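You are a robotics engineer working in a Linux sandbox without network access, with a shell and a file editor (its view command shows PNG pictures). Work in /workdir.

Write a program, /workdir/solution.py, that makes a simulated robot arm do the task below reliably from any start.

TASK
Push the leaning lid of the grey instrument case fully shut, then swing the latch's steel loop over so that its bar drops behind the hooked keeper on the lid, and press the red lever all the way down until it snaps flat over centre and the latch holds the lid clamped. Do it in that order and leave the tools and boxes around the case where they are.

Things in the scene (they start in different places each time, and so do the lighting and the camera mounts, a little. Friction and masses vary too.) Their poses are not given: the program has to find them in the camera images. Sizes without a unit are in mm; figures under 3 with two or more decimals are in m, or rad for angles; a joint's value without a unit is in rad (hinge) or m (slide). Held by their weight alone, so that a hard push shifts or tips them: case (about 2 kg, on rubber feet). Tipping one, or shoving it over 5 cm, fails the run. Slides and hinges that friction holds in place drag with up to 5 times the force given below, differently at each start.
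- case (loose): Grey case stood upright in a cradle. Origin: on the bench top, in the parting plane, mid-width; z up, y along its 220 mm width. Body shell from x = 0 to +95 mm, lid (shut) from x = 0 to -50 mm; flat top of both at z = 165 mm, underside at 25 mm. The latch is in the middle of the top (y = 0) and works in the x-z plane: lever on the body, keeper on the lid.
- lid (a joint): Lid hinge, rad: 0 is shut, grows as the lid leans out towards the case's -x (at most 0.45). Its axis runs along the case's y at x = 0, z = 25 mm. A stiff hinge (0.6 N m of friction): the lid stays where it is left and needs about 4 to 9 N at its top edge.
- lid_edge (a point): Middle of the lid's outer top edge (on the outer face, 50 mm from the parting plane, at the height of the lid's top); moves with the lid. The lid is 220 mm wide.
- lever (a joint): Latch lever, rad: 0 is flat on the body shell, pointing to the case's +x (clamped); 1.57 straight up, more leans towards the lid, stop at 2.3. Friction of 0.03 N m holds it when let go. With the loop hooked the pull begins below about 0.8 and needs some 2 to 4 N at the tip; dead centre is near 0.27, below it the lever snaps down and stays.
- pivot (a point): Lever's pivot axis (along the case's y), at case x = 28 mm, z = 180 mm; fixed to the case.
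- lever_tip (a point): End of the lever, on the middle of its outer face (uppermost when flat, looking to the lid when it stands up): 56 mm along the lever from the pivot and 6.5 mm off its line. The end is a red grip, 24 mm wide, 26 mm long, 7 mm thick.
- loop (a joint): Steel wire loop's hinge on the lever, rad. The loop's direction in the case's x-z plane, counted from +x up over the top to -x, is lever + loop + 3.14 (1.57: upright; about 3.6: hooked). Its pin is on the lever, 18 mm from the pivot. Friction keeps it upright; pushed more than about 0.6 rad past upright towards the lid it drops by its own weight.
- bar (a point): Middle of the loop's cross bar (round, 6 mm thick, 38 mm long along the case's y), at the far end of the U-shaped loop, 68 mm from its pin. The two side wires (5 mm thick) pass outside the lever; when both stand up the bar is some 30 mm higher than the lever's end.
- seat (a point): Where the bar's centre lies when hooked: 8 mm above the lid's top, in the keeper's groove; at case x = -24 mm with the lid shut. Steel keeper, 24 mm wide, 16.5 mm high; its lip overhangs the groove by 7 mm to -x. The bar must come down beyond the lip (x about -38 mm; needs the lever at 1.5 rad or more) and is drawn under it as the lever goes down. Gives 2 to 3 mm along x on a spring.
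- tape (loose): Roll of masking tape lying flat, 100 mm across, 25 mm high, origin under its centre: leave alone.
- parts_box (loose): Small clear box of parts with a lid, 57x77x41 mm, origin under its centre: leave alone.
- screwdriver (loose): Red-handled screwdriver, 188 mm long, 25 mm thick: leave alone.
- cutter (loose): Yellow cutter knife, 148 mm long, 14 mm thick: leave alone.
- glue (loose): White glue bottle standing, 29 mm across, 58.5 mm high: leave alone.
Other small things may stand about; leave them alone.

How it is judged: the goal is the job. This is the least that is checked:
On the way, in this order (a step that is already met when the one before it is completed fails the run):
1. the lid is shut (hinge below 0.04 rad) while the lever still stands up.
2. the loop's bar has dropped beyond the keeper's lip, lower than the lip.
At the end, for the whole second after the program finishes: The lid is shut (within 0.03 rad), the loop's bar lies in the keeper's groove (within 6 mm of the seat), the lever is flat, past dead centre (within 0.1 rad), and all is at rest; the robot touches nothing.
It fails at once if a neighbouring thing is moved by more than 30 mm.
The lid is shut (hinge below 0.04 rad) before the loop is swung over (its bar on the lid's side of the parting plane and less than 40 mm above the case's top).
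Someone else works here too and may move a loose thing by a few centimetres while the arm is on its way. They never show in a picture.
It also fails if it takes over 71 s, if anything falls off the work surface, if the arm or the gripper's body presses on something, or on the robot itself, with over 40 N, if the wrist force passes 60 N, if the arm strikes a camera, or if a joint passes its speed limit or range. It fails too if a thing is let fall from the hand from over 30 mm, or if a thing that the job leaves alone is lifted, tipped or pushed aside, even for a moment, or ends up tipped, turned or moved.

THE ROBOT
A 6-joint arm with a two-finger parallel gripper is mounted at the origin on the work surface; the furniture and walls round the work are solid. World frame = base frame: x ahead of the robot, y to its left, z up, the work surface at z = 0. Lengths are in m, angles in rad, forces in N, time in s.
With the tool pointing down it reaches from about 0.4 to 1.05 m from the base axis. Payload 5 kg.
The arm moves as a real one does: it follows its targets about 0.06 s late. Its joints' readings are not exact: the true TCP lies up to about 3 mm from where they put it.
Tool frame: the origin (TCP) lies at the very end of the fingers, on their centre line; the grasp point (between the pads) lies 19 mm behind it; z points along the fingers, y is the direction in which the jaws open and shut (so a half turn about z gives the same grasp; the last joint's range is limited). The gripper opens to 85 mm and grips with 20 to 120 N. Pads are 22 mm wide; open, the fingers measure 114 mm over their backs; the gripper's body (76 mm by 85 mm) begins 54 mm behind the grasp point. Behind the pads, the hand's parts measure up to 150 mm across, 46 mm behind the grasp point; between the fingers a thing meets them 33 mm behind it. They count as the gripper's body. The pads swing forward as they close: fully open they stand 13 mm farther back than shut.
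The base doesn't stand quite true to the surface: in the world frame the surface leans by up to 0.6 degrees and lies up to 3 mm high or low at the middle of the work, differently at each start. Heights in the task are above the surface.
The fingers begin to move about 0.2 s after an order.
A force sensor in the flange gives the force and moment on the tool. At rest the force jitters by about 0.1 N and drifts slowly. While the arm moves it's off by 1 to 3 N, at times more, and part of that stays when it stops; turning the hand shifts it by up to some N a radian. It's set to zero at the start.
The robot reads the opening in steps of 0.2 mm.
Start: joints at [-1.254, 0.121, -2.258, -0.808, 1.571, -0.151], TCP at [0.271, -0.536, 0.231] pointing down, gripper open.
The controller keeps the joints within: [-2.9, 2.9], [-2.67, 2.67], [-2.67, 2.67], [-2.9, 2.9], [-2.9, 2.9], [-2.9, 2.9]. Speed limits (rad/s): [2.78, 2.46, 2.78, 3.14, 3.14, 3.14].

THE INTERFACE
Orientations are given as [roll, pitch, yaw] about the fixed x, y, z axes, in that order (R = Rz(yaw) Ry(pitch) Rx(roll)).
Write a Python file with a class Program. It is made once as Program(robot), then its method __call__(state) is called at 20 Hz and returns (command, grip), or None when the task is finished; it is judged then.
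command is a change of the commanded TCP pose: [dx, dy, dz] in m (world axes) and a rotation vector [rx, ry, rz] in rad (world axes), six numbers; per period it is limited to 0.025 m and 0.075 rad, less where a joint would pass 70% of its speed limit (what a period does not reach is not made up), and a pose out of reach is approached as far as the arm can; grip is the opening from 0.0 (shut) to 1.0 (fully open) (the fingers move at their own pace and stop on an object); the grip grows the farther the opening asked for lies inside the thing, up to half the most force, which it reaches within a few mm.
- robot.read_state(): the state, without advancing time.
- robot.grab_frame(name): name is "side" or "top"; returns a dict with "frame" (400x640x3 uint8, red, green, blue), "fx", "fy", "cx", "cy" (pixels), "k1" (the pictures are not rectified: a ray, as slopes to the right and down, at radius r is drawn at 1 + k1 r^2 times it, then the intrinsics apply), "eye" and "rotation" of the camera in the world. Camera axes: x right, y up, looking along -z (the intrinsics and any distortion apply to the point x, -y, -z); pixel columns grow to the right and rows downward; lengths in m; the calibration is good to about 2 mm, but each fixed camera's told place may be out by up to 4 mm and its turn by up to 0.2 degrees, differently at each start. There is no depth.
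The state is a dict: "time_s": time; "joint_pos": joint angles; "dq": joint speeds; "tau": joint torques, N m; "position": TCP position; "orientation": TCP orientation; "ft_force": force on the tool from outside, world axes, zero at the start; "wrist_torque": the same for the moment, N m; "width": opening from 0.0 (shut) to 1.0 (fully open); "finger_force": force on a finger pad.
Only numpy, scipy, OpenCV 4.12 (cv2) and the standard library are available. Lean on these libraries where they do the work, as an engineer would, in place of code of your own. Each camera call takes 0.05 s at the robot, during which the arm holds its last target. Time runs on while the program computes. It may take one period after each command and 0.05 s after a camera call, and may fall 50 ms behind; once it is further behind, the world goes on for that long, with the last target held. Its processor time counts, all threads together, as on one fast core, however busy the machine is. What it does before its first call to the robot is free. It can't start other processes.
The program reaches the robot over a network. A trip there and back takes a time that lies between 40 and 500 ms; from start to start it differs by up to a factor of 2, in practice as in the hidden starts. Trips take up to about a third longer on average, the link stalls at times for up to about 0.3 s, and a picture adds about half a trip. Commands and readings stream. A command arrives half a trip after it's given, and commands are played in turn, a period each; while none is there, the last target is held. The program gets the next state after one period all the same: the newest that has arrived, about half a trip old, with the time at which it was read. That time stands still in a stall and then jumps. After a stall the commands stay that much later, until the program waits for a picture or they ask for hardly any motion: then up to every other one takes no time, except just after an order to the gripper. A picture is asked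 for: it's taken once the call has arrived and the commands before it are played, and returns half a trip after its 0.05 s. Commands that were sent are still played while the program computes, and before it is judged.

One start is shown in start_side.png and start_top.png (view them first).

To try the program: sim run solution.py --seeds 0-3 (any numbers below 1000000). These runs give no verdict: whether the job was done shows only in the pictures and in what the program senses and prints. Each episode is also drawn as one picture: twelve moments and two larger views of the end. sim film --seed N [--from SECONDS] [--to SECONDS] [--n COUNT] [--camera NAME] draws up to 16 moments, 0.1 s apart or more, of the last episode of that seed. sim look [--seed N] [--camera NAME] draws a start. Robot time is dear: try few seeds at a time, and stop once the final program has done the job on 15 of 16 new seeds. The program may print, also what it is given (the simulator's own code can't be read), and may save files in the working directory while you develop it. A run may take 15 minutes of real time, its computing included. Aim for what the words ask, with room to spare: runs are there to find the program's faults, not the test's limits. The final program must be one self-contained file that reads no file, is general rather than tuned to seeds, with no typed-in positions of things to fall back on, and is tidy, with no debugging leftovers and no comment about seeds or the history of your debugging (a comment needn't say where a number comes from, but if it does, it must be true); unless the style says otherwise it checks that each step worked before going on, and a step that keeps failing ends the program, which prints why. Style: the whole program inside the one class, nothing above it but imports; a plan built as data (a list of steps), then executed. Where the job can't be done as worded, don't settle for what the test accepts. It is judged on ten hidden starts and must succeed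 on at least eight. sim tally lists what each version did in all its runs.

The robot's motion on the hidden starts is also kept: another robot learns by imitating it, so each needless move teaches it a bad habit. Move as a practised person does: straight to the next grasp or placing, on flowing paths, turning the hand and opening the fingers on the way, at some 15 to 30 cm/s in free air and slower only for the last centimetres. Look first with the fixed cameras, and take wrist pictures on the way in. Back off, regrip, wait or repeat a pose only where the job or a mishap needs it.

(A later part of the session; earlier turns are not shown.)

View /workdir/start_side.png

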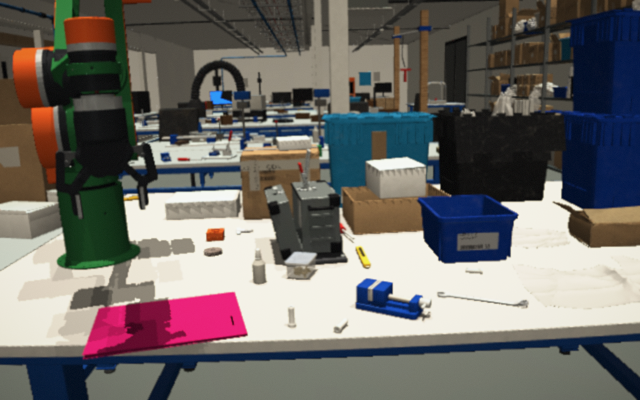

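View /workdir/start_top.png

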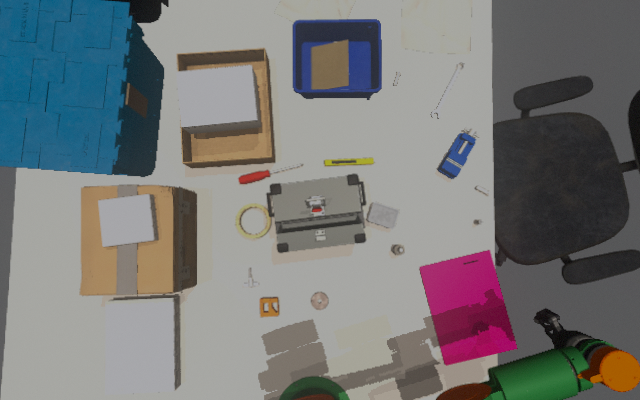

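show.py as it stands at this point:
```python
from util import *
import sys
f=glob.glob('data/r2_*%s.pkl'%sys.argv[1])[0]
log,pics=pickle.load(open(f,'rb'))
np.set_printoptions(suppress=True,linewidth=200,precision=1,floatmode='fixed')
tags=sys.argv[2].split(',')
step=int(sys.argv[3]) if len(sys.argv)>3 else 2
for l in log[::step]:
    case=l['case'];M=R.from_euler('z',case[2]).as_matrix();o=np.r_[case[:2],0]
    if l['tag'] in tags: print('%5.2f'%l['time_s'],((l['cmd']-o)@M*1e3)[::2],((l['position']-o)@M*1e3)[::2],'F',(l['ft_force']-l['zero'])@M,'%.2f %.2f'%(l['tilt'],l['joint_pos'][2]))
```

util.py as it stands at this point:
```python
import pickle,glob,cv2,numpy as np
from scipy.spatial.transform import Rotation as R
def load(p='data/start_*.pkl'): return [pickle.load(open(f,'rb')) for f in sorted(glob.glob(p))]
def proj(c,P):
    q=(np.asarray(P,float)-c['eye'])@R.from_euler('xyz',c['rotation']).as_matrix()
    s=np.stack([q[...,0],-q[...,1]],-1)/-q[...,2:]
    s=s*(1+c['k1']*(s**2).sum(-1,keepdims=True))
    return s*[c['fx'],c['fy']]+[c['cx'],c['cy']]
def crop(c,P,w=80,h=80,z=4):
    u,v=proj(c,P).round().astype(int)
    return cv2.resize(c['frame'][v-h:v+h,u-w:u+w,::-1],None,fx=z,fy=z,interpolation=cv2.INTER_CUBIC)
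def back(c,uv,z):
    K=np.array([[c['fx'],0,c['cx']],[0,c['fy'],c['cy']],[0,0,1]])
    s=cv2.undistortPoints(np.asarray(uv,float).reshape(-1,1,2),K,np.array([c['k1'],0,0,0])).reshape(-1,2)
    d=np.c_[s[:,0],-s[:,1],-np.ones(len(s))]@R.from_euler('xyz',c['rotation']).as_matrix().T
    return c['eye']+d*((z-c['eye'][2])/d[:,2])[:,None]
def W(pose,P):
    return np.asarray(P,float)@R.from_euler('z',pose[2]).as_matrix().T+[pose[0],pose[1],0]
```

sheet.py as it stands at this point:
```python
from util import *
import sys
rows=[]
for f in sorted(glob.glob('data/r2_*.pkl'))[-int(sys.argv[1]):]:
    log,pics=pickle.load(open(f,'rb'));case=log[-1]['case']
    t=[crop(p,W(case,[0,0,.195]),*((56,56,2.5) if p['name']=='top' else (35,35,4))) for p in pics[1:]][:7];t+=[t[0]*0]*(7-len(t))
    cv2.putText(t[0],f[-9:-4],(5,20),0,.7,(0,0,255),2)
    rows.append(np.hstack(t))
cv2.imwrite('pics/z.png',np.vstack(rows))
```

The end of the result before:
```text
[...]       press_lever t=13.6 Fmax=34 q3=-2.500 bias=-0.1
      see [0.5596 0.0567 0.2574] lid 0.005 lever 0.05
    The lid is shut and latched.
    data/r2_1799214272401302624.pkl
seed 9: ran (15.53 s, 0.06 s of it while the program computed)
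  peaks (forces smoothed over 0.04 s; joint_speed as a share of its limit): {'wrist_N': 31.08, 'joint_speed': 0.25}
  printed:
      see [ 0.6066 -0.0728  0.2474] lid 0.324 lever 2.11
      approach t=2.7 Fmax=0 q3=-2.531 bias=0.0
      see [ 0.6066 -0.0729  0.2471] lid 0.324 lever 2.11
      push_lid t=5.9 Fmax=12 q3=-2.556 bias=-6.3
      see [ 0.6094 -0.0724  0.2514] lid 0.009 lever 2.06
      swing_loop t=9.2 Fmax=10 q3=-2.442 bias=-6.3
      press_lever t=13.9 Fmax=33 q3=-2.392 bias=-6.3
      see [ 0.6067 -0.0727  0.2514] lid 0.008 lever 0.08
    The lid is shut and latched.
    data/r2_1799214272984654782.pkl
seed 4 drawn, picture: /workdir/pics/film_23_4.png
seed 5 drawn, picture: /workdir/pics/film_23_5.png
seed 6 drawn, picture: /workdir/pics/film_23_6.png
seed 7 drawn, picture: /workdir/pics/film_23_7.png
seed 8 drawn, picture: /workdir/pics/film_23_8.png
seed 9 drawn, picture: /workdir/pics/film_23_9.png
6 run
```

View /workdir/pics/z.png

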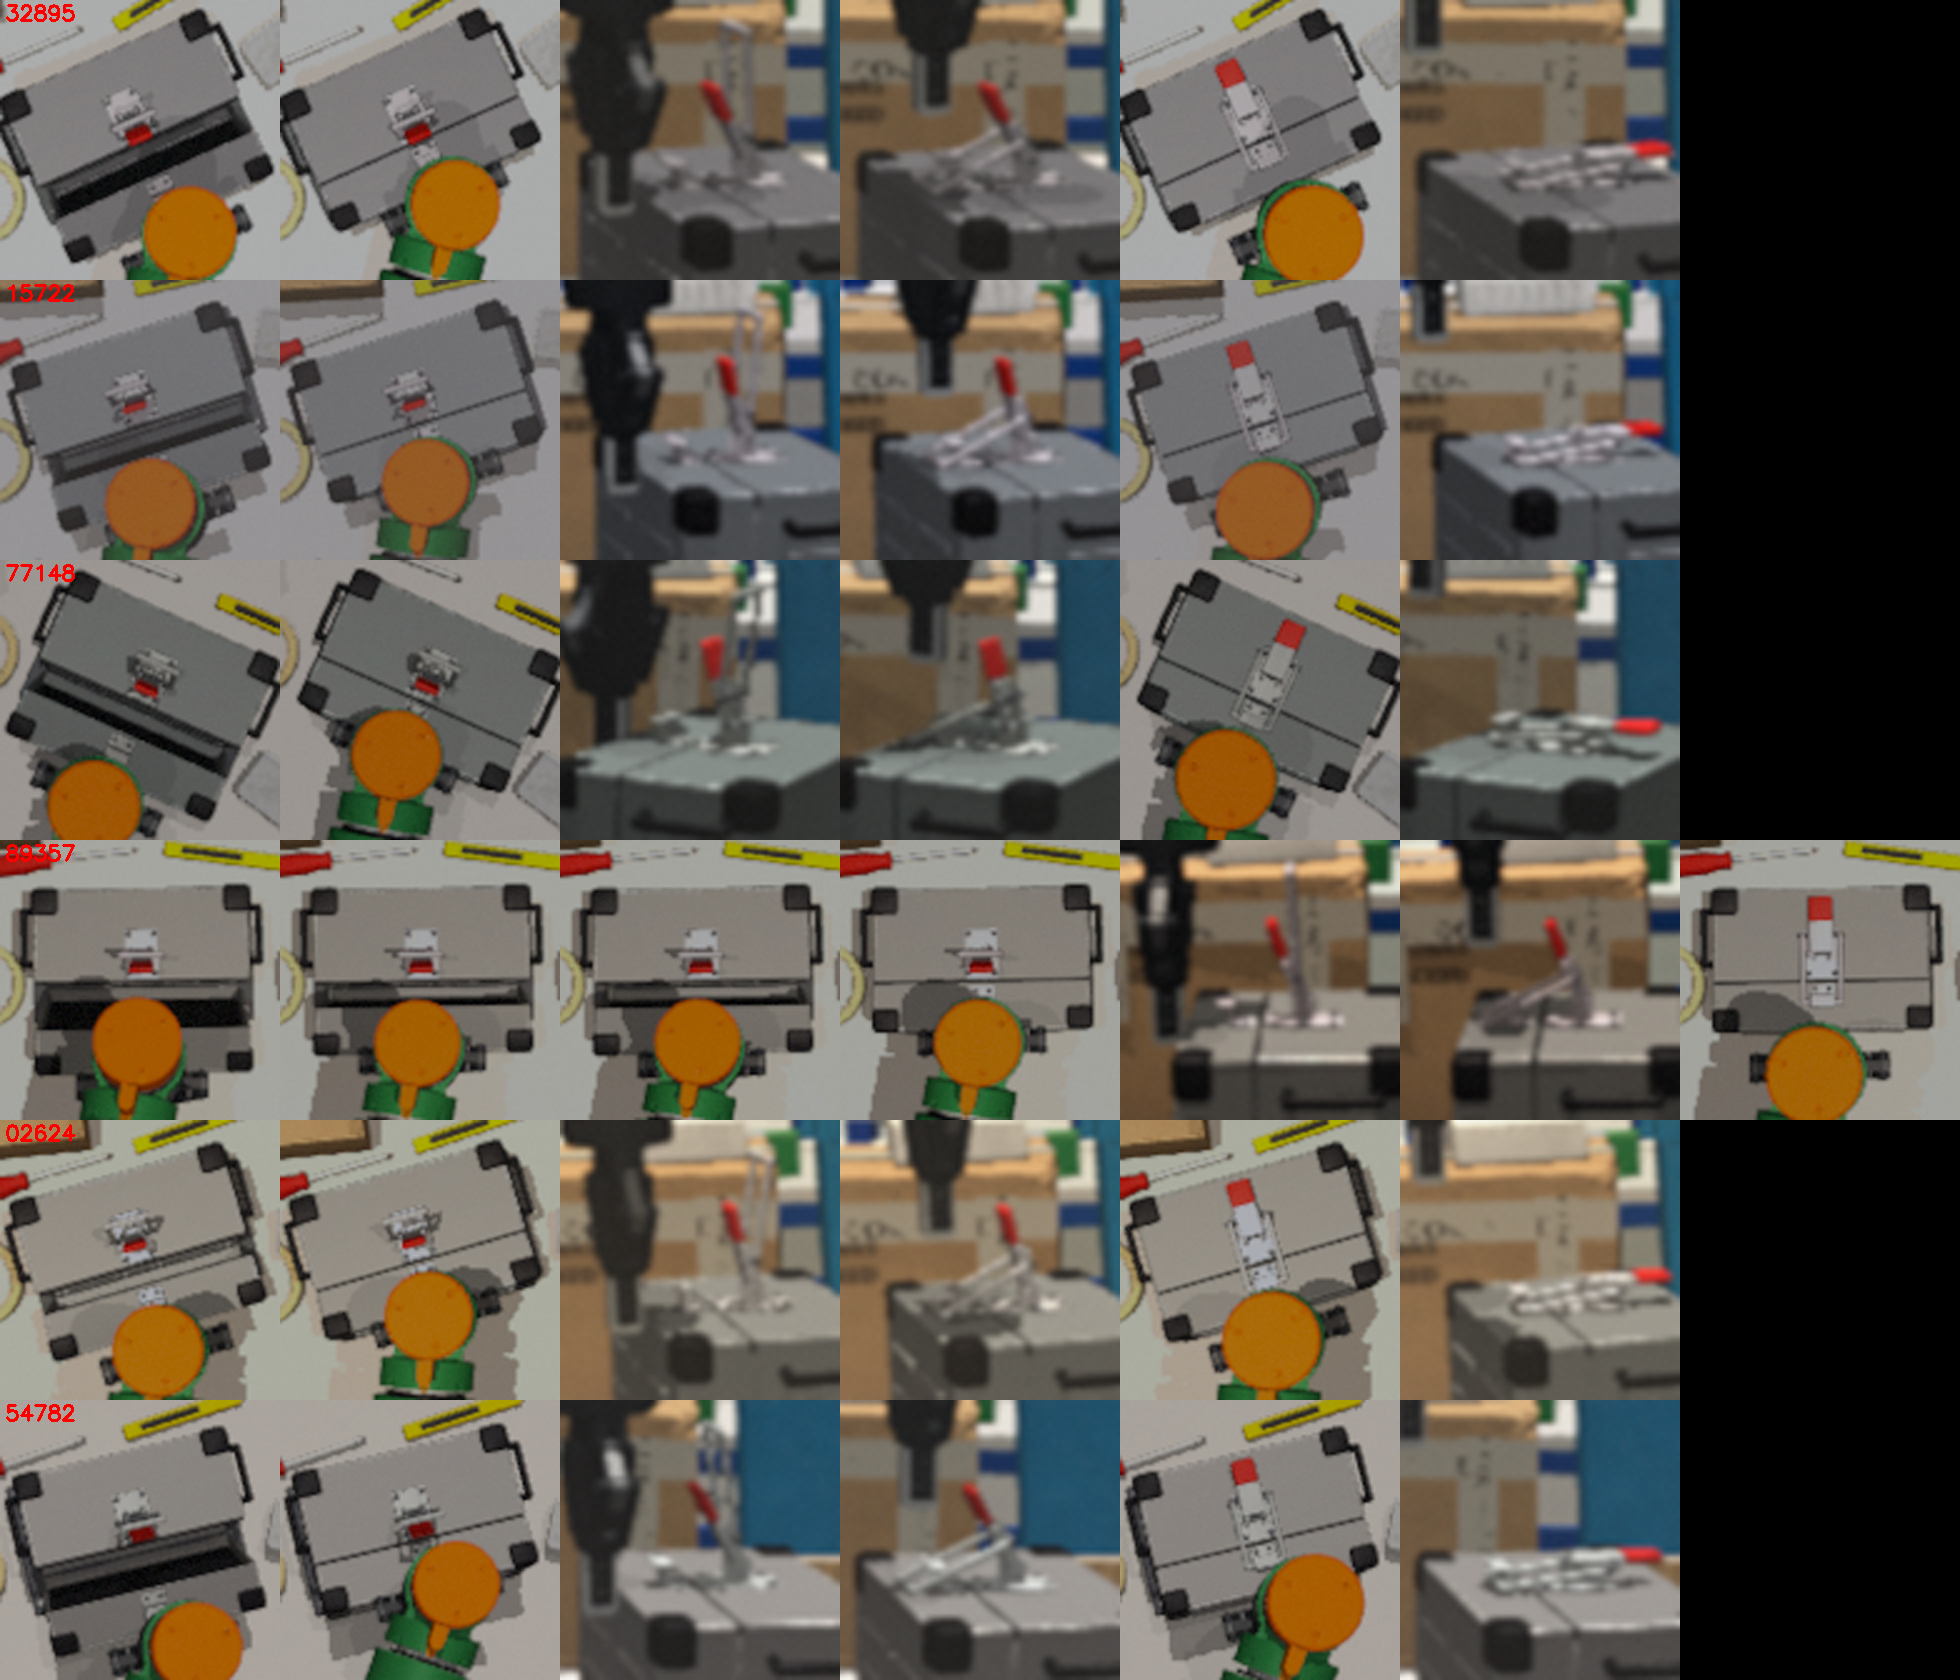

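```bash
cd /workdir; python3 show.py 89357 push_lid 1 | sed -n 18,62p; echo; python3 show.py 15722 push_lid,swing_loop 1 | sed -n 22,64p; echo;python3 show.py 77148 press_lever 2|sed -n 1,36p; python3 -c "
from util import *
log,pics=pickle.load(open(glob.glob('data/r2_*02624.pkl')[0],'rb'));print(max(l['finger_force'] for l in log),log[-1]['width'])
t=[crop(p,W(log[-1]['case'],[0,0,.165]),62,52,7) for p in pics if p['name']=='top'];cv2.imwrite('pics/z.png',np.vstack([np.hstack(t[:2]),np.hstack(t[2:4])]))"
```

View /workdir/pics/z.png

```text
 3.94 [-118.4  120.0] [-121.7  124.1] F [-0.9  0.1 -0.2] 0.21 -2.62
 3.99 [-118.4  119.8] [-119.3  124.7] F [-0.4  0.3  0.8] 0.21 -2.63
 4.04 [-118.4  119.8] [-117.3  124.9] F [ 0.5 -0.5  1.7] 0.21 -2.63
 4.09 [-118.1  120.1] [-116.7  124.0] F [0.0 0.0 0.0] 0.21 -2.63
 4.14 [-117.6  120.6] [-117.2  122.4] F [-0.4  0.0 -0.7] 0.21 -2.63
 4.19 [-116.8  121.3] [-118.0  120.8] F [-0.4  0.3 -0.1] 0.20 -2.63
 4.24 [-115.6  122.3] [-118.6  119.9] F [ 0.3  0.3 -0.5] 0.20 -2.63
 4.29 [-114.2  123.5] [-118.7  119.8] F [ 0.1  0.2 -0.2] 0.19 -2.63
 4.34 [-112.8  124.7] [-118.5  120.1] F [0.3 0.4 0.4] 0.19 -2.63
 4.39 [-111.4  125.9] [-118.1  120.7] F [-0.1  0.3  0.0] 0.18 -2.63
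 4.44 [-109.9  127.0] [-116.8  121.9] F [ 0.2  0.8 -0.1] 0.18 -2.63
 4.49 [-108.4  128.1] [-115.5  123.0] F [-0.5  0.9  0.2] 0.17 -2.63
 4.54 [-106.9  129.3] [-114.4  124.0] F [-0.6  0.3 -0.8] 0.17 -2.63
 4.59 [-105.4  130.3] [-113.1  125.2] F [ 0.2 -0.4 -0.5] 0.16 -2.63
 4.64 [-103.9  131.4] [-111.7  126.2] F [-0.1  0.4 -1.1] 0.16 -2.63
 4.68 [-102.4  132.5] [-110.4  127.3] F [-0.4  0.5 -1.1] 0.15 -2.63
 4.74 [-100.8  133.5] [-108.3  128.8] F [-0.0  0.9 -0.2] 0.15 -2.63
 4.79 [-99.3 134.5] [-106.9  129.9] F [-2.1 -0.1 -1.7] 0.14 -2.63
 4.84 [-97.7 135.4] [-105.5  130.9] F [-13.6   1.3   0.4] 0.13 -2.63
 4.89 [-96.1 136.3] [-103.9  132.0] F [-12.1   1.4  -3.4] 0.13 -2.63
 4.94 [-94.5 137.1] [-102.3  133.1] F [-12.1   1.1  -1.1] 0.12 -2.63
 4.99 [-92.8 137.9] [-101.3  133.8] F [-12.7   0.1  -1.7] 0.12 -2.63
 5.04 [-91.2 138.8] [-99.8 134.7] F [-12.2   1.3  -0.6] 0.11 -2.63
 5.09 [-89.6 139.6] [-97.9 135.9] F [-13.4   1.4   1.3] 0.11 -2.63
 5.14 [-87.9 140.4] [-96.1 137.0] F [-14.9   1.5   4.6] 0.10 -2.63
 5.18 [-86.2 141.3] [-94.7 137.7] F [-17.8   1.4   8.9] 0.09 -2.63
 5.24 [-84.5 142.2] [-92.9 138.6] F [-23.2   1.4  17.2] 0.09 -2.63
 5.29 [-84.5 142.2] [-91.6 139.1] F [-28.5   2.0  23.4] 0.09 -2.63
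 5.34 [-84.5 142.2] [-89.9 140.0] F [-24.4   1.6  18.9] 0.09 -2.63
 5.39 [-84.7 142.1] [-88.0 141.1] F [-5.4  2.7  5.1] 0.09 -2.63
 5.67 [-85.8 141.5] [-84.9 142.2] F [-0.1 -0.1 -0.2] 0.09 -2.63
 5.72 [-88.0 140.4] [-84.9 142.2] F [-0.3  0.0  0.1] 0.10 -2.63
 5.78 [-90.6 139.1] [-84.9 142.2] F [0.7 0.0 0.2] 0.11 -2.63
 5.82 [-92.5 138.1] [-85.1 142.0] F [ 7.1 -1.1 -4.9] 0.12 -2.63
 5.88 [-92.8 138.0] [-86.2 141.2] F [-0.9 -0.3  0.1] 0.12 -2.63
 6.12 [-93.9 137.4] [-92.0 139.5] F [-0.3  0.4 -0.3] 0.12 -2.63
 6.17 [-95.4 136.6] [-91.9 139.6] F [-0.6  0.2 -0.6] 0.13 -2.63
 6.22 [-96.2 136.2] [-92.0 139.4] F [-0.6  0.2 -0.6] 0.13 -2.63
 6.28 [-96.4 136.1] [-92.3 139.0] F [-0.4  0.5 -0.6] 0.13 -2.63
 6.32 [-96.5 136.1] [-93.3 138.2] F [-0.8  0.6 -0.3] 0.13 -2.63
 6.37 [-96.9 135.9] [-95.1 136.7] F [-0.1  0.7 -0.7] 0.13 -2.63
 6.42 [-97.6 135.5] [-96.6 135.6] F [-0.4  0.9 -1.0] 0.13 -2.63
 6.47 [-98.3 135.1] [-96.7 135.7] F [-0.3  0.9 -0.4] 0.14 -2.63
 6.53 [-98.5 135.0] [-96.6 136.0] F [-0.1  0.9 -0.2] 0.14 -2.63
 6.58 [-98.6 135.0] [-96.8 136.0] F [0.2 0.6 0.2] 0.14 -2.63

 4.26 [-102.8  130.8] [-104.6  129.7] F [-0.6 -0.1 -0.3] 0.09 -2.63
 4.31 [-101.5  131.7] [-104.4  130.2] F [-0.5  0.4 -0.4] 0.08 -2.63
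 4.36 [-100.0  132.7] [-103.8  131.0] F [ 0.0  0.6 -0.1] 0.08 -2.63
 4.41 [-98.4 133.7] [-103.2  131.8] F [-0.4  0.1 -0.9] 0.07 -2.63
 4.46 [-96.8 134.7] [-102.3  132.6] F [-0.4 -0.0 -1.2] 0.07 -2.63
 4.51 [-95.2 135.7] [-101.1  133.5] F [-0.8 -0.4 -0.6] 0.06 -2.63
 4.56 [-93.6 136.7] [-99.8 134.3] F [-0.7 -0.1 -0.7] 0.05 -2.63
 4.61 [-91.9 137.6] [-98.3 135.2] F [-0.8 -0.2 -0.3] 0.05 -2.63
 4.66 [-90.3 138.6] [-96.8 135.8] F [-1.1  0.0 -0.6] 0.04 -2.63
 4.71 [-88.6 139.4] [-95.5 136.3] F [-1.1  0.2 -0.6] 0.03 -2.63
 4.76 [-87.0 140.3] [-94.3 136.7] F [-0.7 -0.1 -0.4] 0.03 -2.63
 4.81 [-85.3 141.2] [-92.9 137.3] F [-0.5 -0.1 -0.8] 0.02 -2.63
 4.86 [-83.6 141.9] [-91.7 137.8] F [-10.2   0.4  -1.9] 0.02 -2.63
 4.91 [-81.8 142.6] [-90.0 138.7] F [-9.1  1.8 -3.5] 0.01 -2.63
 4.96 [-80.1 143.3] [-88.2 139.6] F [-9.6  1.4 -3.0] 0.00 -2.63
 5.01 [-78.4 144.0] [-86.8 140.2] F [-10.3   0.6  -2.1] 0.00 -2.63
 5.06 [-76.8 144.8] [-85.4 140.8] F [-11.0   0.0  -0.5] 0.00 -2.63
 5.11 [-75.1 145.5] [-83.4 141.9] F [-8.7 -0.1 -4.1] 0.00 -2.63
 5.16 [-73.4 146.2] [-81.8 142.5] F [-10.3  -0.2  -0.9] 0.00 -2.63
 5.21 [-71.7 147.0] [-80.9 142.4] F [-17.6  -0.5  11.6] 0.00 -2.62
 5.26 [-70.0 147.7] [-79.6 142.4] F [-17.6  -0.7  11.8] 0.00 -2.62
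 5.31 [-68.3 148.5] [-77.8 143.2] F [-16.2   0.9  10.2] 0.00 -2.62
 5.36 [-66.6 149.2] [-75.6 144.2] F [-14.2   2.1   7.6] 0.00 -2.61
 5.41 [-64.9 149.8] [-73.5 145.3] F [-11.3   1.6   2.6] 0.00 -2.61
 5.46 [-63.4 150.3] [-71.7 146.1] F [-9.8 -0.1 -0.4] 0.00 -2.60
 5.51 [-62.2 150.6] [-70.1 146.9] F [-9.3 -1.6 -1.8] 0.00 -2.60
 5.56 [-61.2 150.9] [-68.5 147.5] F [-9.1 -3.0 -3.0] 0.00 -2.59
 5.61 [-60.4 151.0] [-66.7 148.3] F [-8.8 -1.5 -3.2] 0.00 -2.59
 5.66 [-59.8 151.2] [-65.0 149.2] F [-7.7 -0.5 -3.2] 0.00 -2.59
 5.71 [-59.3 151.2] [-63.5 149.9] F [-8.3  1.1 -3.3] 0.00 -2.58
 5.76 [-58.9 151.2] [-62.2 150.4] F [-9.3  1.7 -2.7] 0.00 -2.58
 5.81 [-58.9 151.2] [-61.5 150.6] F [-9.5  0.3 -3.2] 0.00 -2.58
 5.86 [-58.9 151.2] [-60.9 150.6] F [-29.1   1.1  16.9] 0.00 -2.58
 5.91 [-60.7 151.5] [-62.0 150.6] F [-18.7   0.3   7.8] 0.00 -2.57
 6.35 [-61.8 152.4] [-61.7 150.5] F [-35.8   3.2  24.5] 0.00 -2.57
 6.40 [-63.6 153.9] [-61.7 150.6] F [-36.3   3.3  24.6] 0.00 -2.57
 6.45 [-65.8 156.2] [-61.7 150.5] F [-35.9   3.3  24.8] 0.00 -2.57
 6.50 [-67.4 158.8] [-61.8 150.5] F [-32.3   1.9  20.2] 0.00 -2.57
 6.55 [-68.5 162.1] [-62.2 150.7] F [-7.9 -1.5 -3.8] 0.00 -2.57
 6.60 [-69.1 166.8] [-63.4 151.3] F [ 0.7 -0.1 -1.4] 0.00 -2.58
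 6.65 [-69.3 172.9] [-65.2 152.8] F [-0.1  0.0 -1.8] 0.00 -2.58
 6.70 [-69.2 180.4] [-67.4 155.3] F [ 0.4  0.1 -2.1] 0.00 -2.58
 6.75 [-68.9 188.5] [-69.3 158.8] F [ 0.3  0.7 -1.8] 0.00 -2.59

 8.95 [-37.6 215.0] [-37.4 216.0] F [-0.1 -0.4  0.5] 0.00 -2.41
 9.20 [-34.3 214.8] [-37.5 215.2] F [-0.4  0.3  0.4] 0.00 -2.42
 9.30 [-29.8 214.7] [-37.4 215.3] F [-0.7 -0.2  0.4] 0.00 -2.42
 9.40 [-24.7 214.7] [-34.8 215.4] F [-1.2 -0.2  0.1] 0.00 -2.41
 9.50 [-18.2 215.0] [-28.8 215.7] F [-1.0 -0.7  0.7] 0.00 -2.40
 9.60 [-11.4 215.6] [-22.5 215.4] F [-1.3  0.7  0.8] 0.00 -2.38
 9.70 [ -4.8 216.5] [-16.2 215.0] F [-0.5 -0.4  0.4] 0.00 -2.37
 9.80 [  1.6 217.5] [ -9.2 215.6] F [-0.7 -0.5 -0.2] 0.00 -2.35
 9.90 [  7.7 218.7] [ -2.5 216.9] F [-2.2 -0.5  1.5] 0.00 -2.33
10.00 [ 13.8 219.7] [  3.7 218.3] F [-2.4  0.1  0.6] 0.00 -2.32
10.10 [ 19.8 220.3] [  9.7 219.6] F [-3.2 -0.2 -1.4] 0.00 -2.30
10.20 [ 25.8 220.3] [ 15.8 220.7] F [-3.0 -0.8 -1.7] 0.00 -2.29
10.30 [ 31.6 219.5] [ 21.9 221.3] F [-2.7  0.0 -0.2] 0.00 -2.27
10.40 [ 37.3 217.9] [ 27.9 221.1] F [-2.8 -1.3  0.4] 0.00 -2.26
10.50 [ 42.6 215.4] [ 33.5 219.7] F [-3.6 -0.1  0.4] 0.00 -2.24
10.60 [ 47.5 212.2] [ 38.8 217.4] F [-5.3 -0.2  0.5] 0.00 -2.23
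10.70 [ 51.5 208.6] [ 44.1 214.7] F [-6.6 -0.3  1.3] 0.00 -2.22
10.80 [ 54.5 204.8] [ 48.9 211.3] F [-6.0 -0.5  1.9] 0.00 -2.21
10.90 [ 56.7 201.2] [ 52.8 207.5] F [-3.8  0.4  2.4] 0.00 -2.21
11.00 [ 58.2 198.1] [ 55.5 203.6] F [-1.9  1.7  1.4] 0.00 -2.20
11.10 [ 59.1 195.5] [ 57.4 200.2] F [-1.2  0.8  1.2] 0.00 -2.20
11.20 [ 59.6 193.4] [ 58.7 197.5] F [-1.0 -0.1  1.4] 0.00 -2.20
11.30 [ 59.9 191.8] [ 59.5 195.2] F [-0.5 -0.5  0.5] 0.00 -2.20
11.37 [ 60.1 190.4] [ 59.7 194.0] F [ 0.0 -0.5  0.2] 0.00 -2.20
11.37 [ 60.1 190.4] [ 59.7 194.0] F [ 0.0 -0.5  0.2] 0.00 -2.20
11.37 [ 60.1 190.4] [ 59.7 194.0] F [ 0.0 -0.5  0.2] 0.00 -2.20
11.70 [ 60.3 189.1] [ 60.1 191.9] F [ 0.8 -0.5  0.6] 0.00 -2.20
11.80 [ 60.3 188.5] [ 60.5 192.2] F [ 0.6 -0.8  0.6] 0.00 -2.20
11.90 [ 60.4 187.9] [ 60.7 191.6] F [-0.5  0.2  0.2] 0.00 -2.20
11.93 [ 60.4 187.9] [ 60.6 191.4] F [ 0.4 -0.2  0.2] 0.00 -2.20
12.10 [ 60.4 186.7] [ 61.0 189.5] F [ 0.3 -0.5  0.1] 0.00 -2.20
12.20 [ 60.5 185.5] [ 60.9 188.4] F [ 0.2 -0.4  0.1] 0.00 -2.20
12.30 [ 60.5 184.3] [ 61.3 188.1] F [ 0.3 -0.3  0.6] 0.00 -2.20
12.40 [ 60.5 183.7] [ 61.7 187.5] F [-0.3 -0.5  0.7] 0.00 -2.20
12.50 [ 60.4 183.5] [ 61.5 185.9] F [-0.2 -0.6 11.9] 0.00 -2.20
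12.60 [ 60.2 187.4] [ 62.0 185.4] F [-15.8  -3.0  30.2] 0.00 -2.20
14.967261403799057 0.0
```

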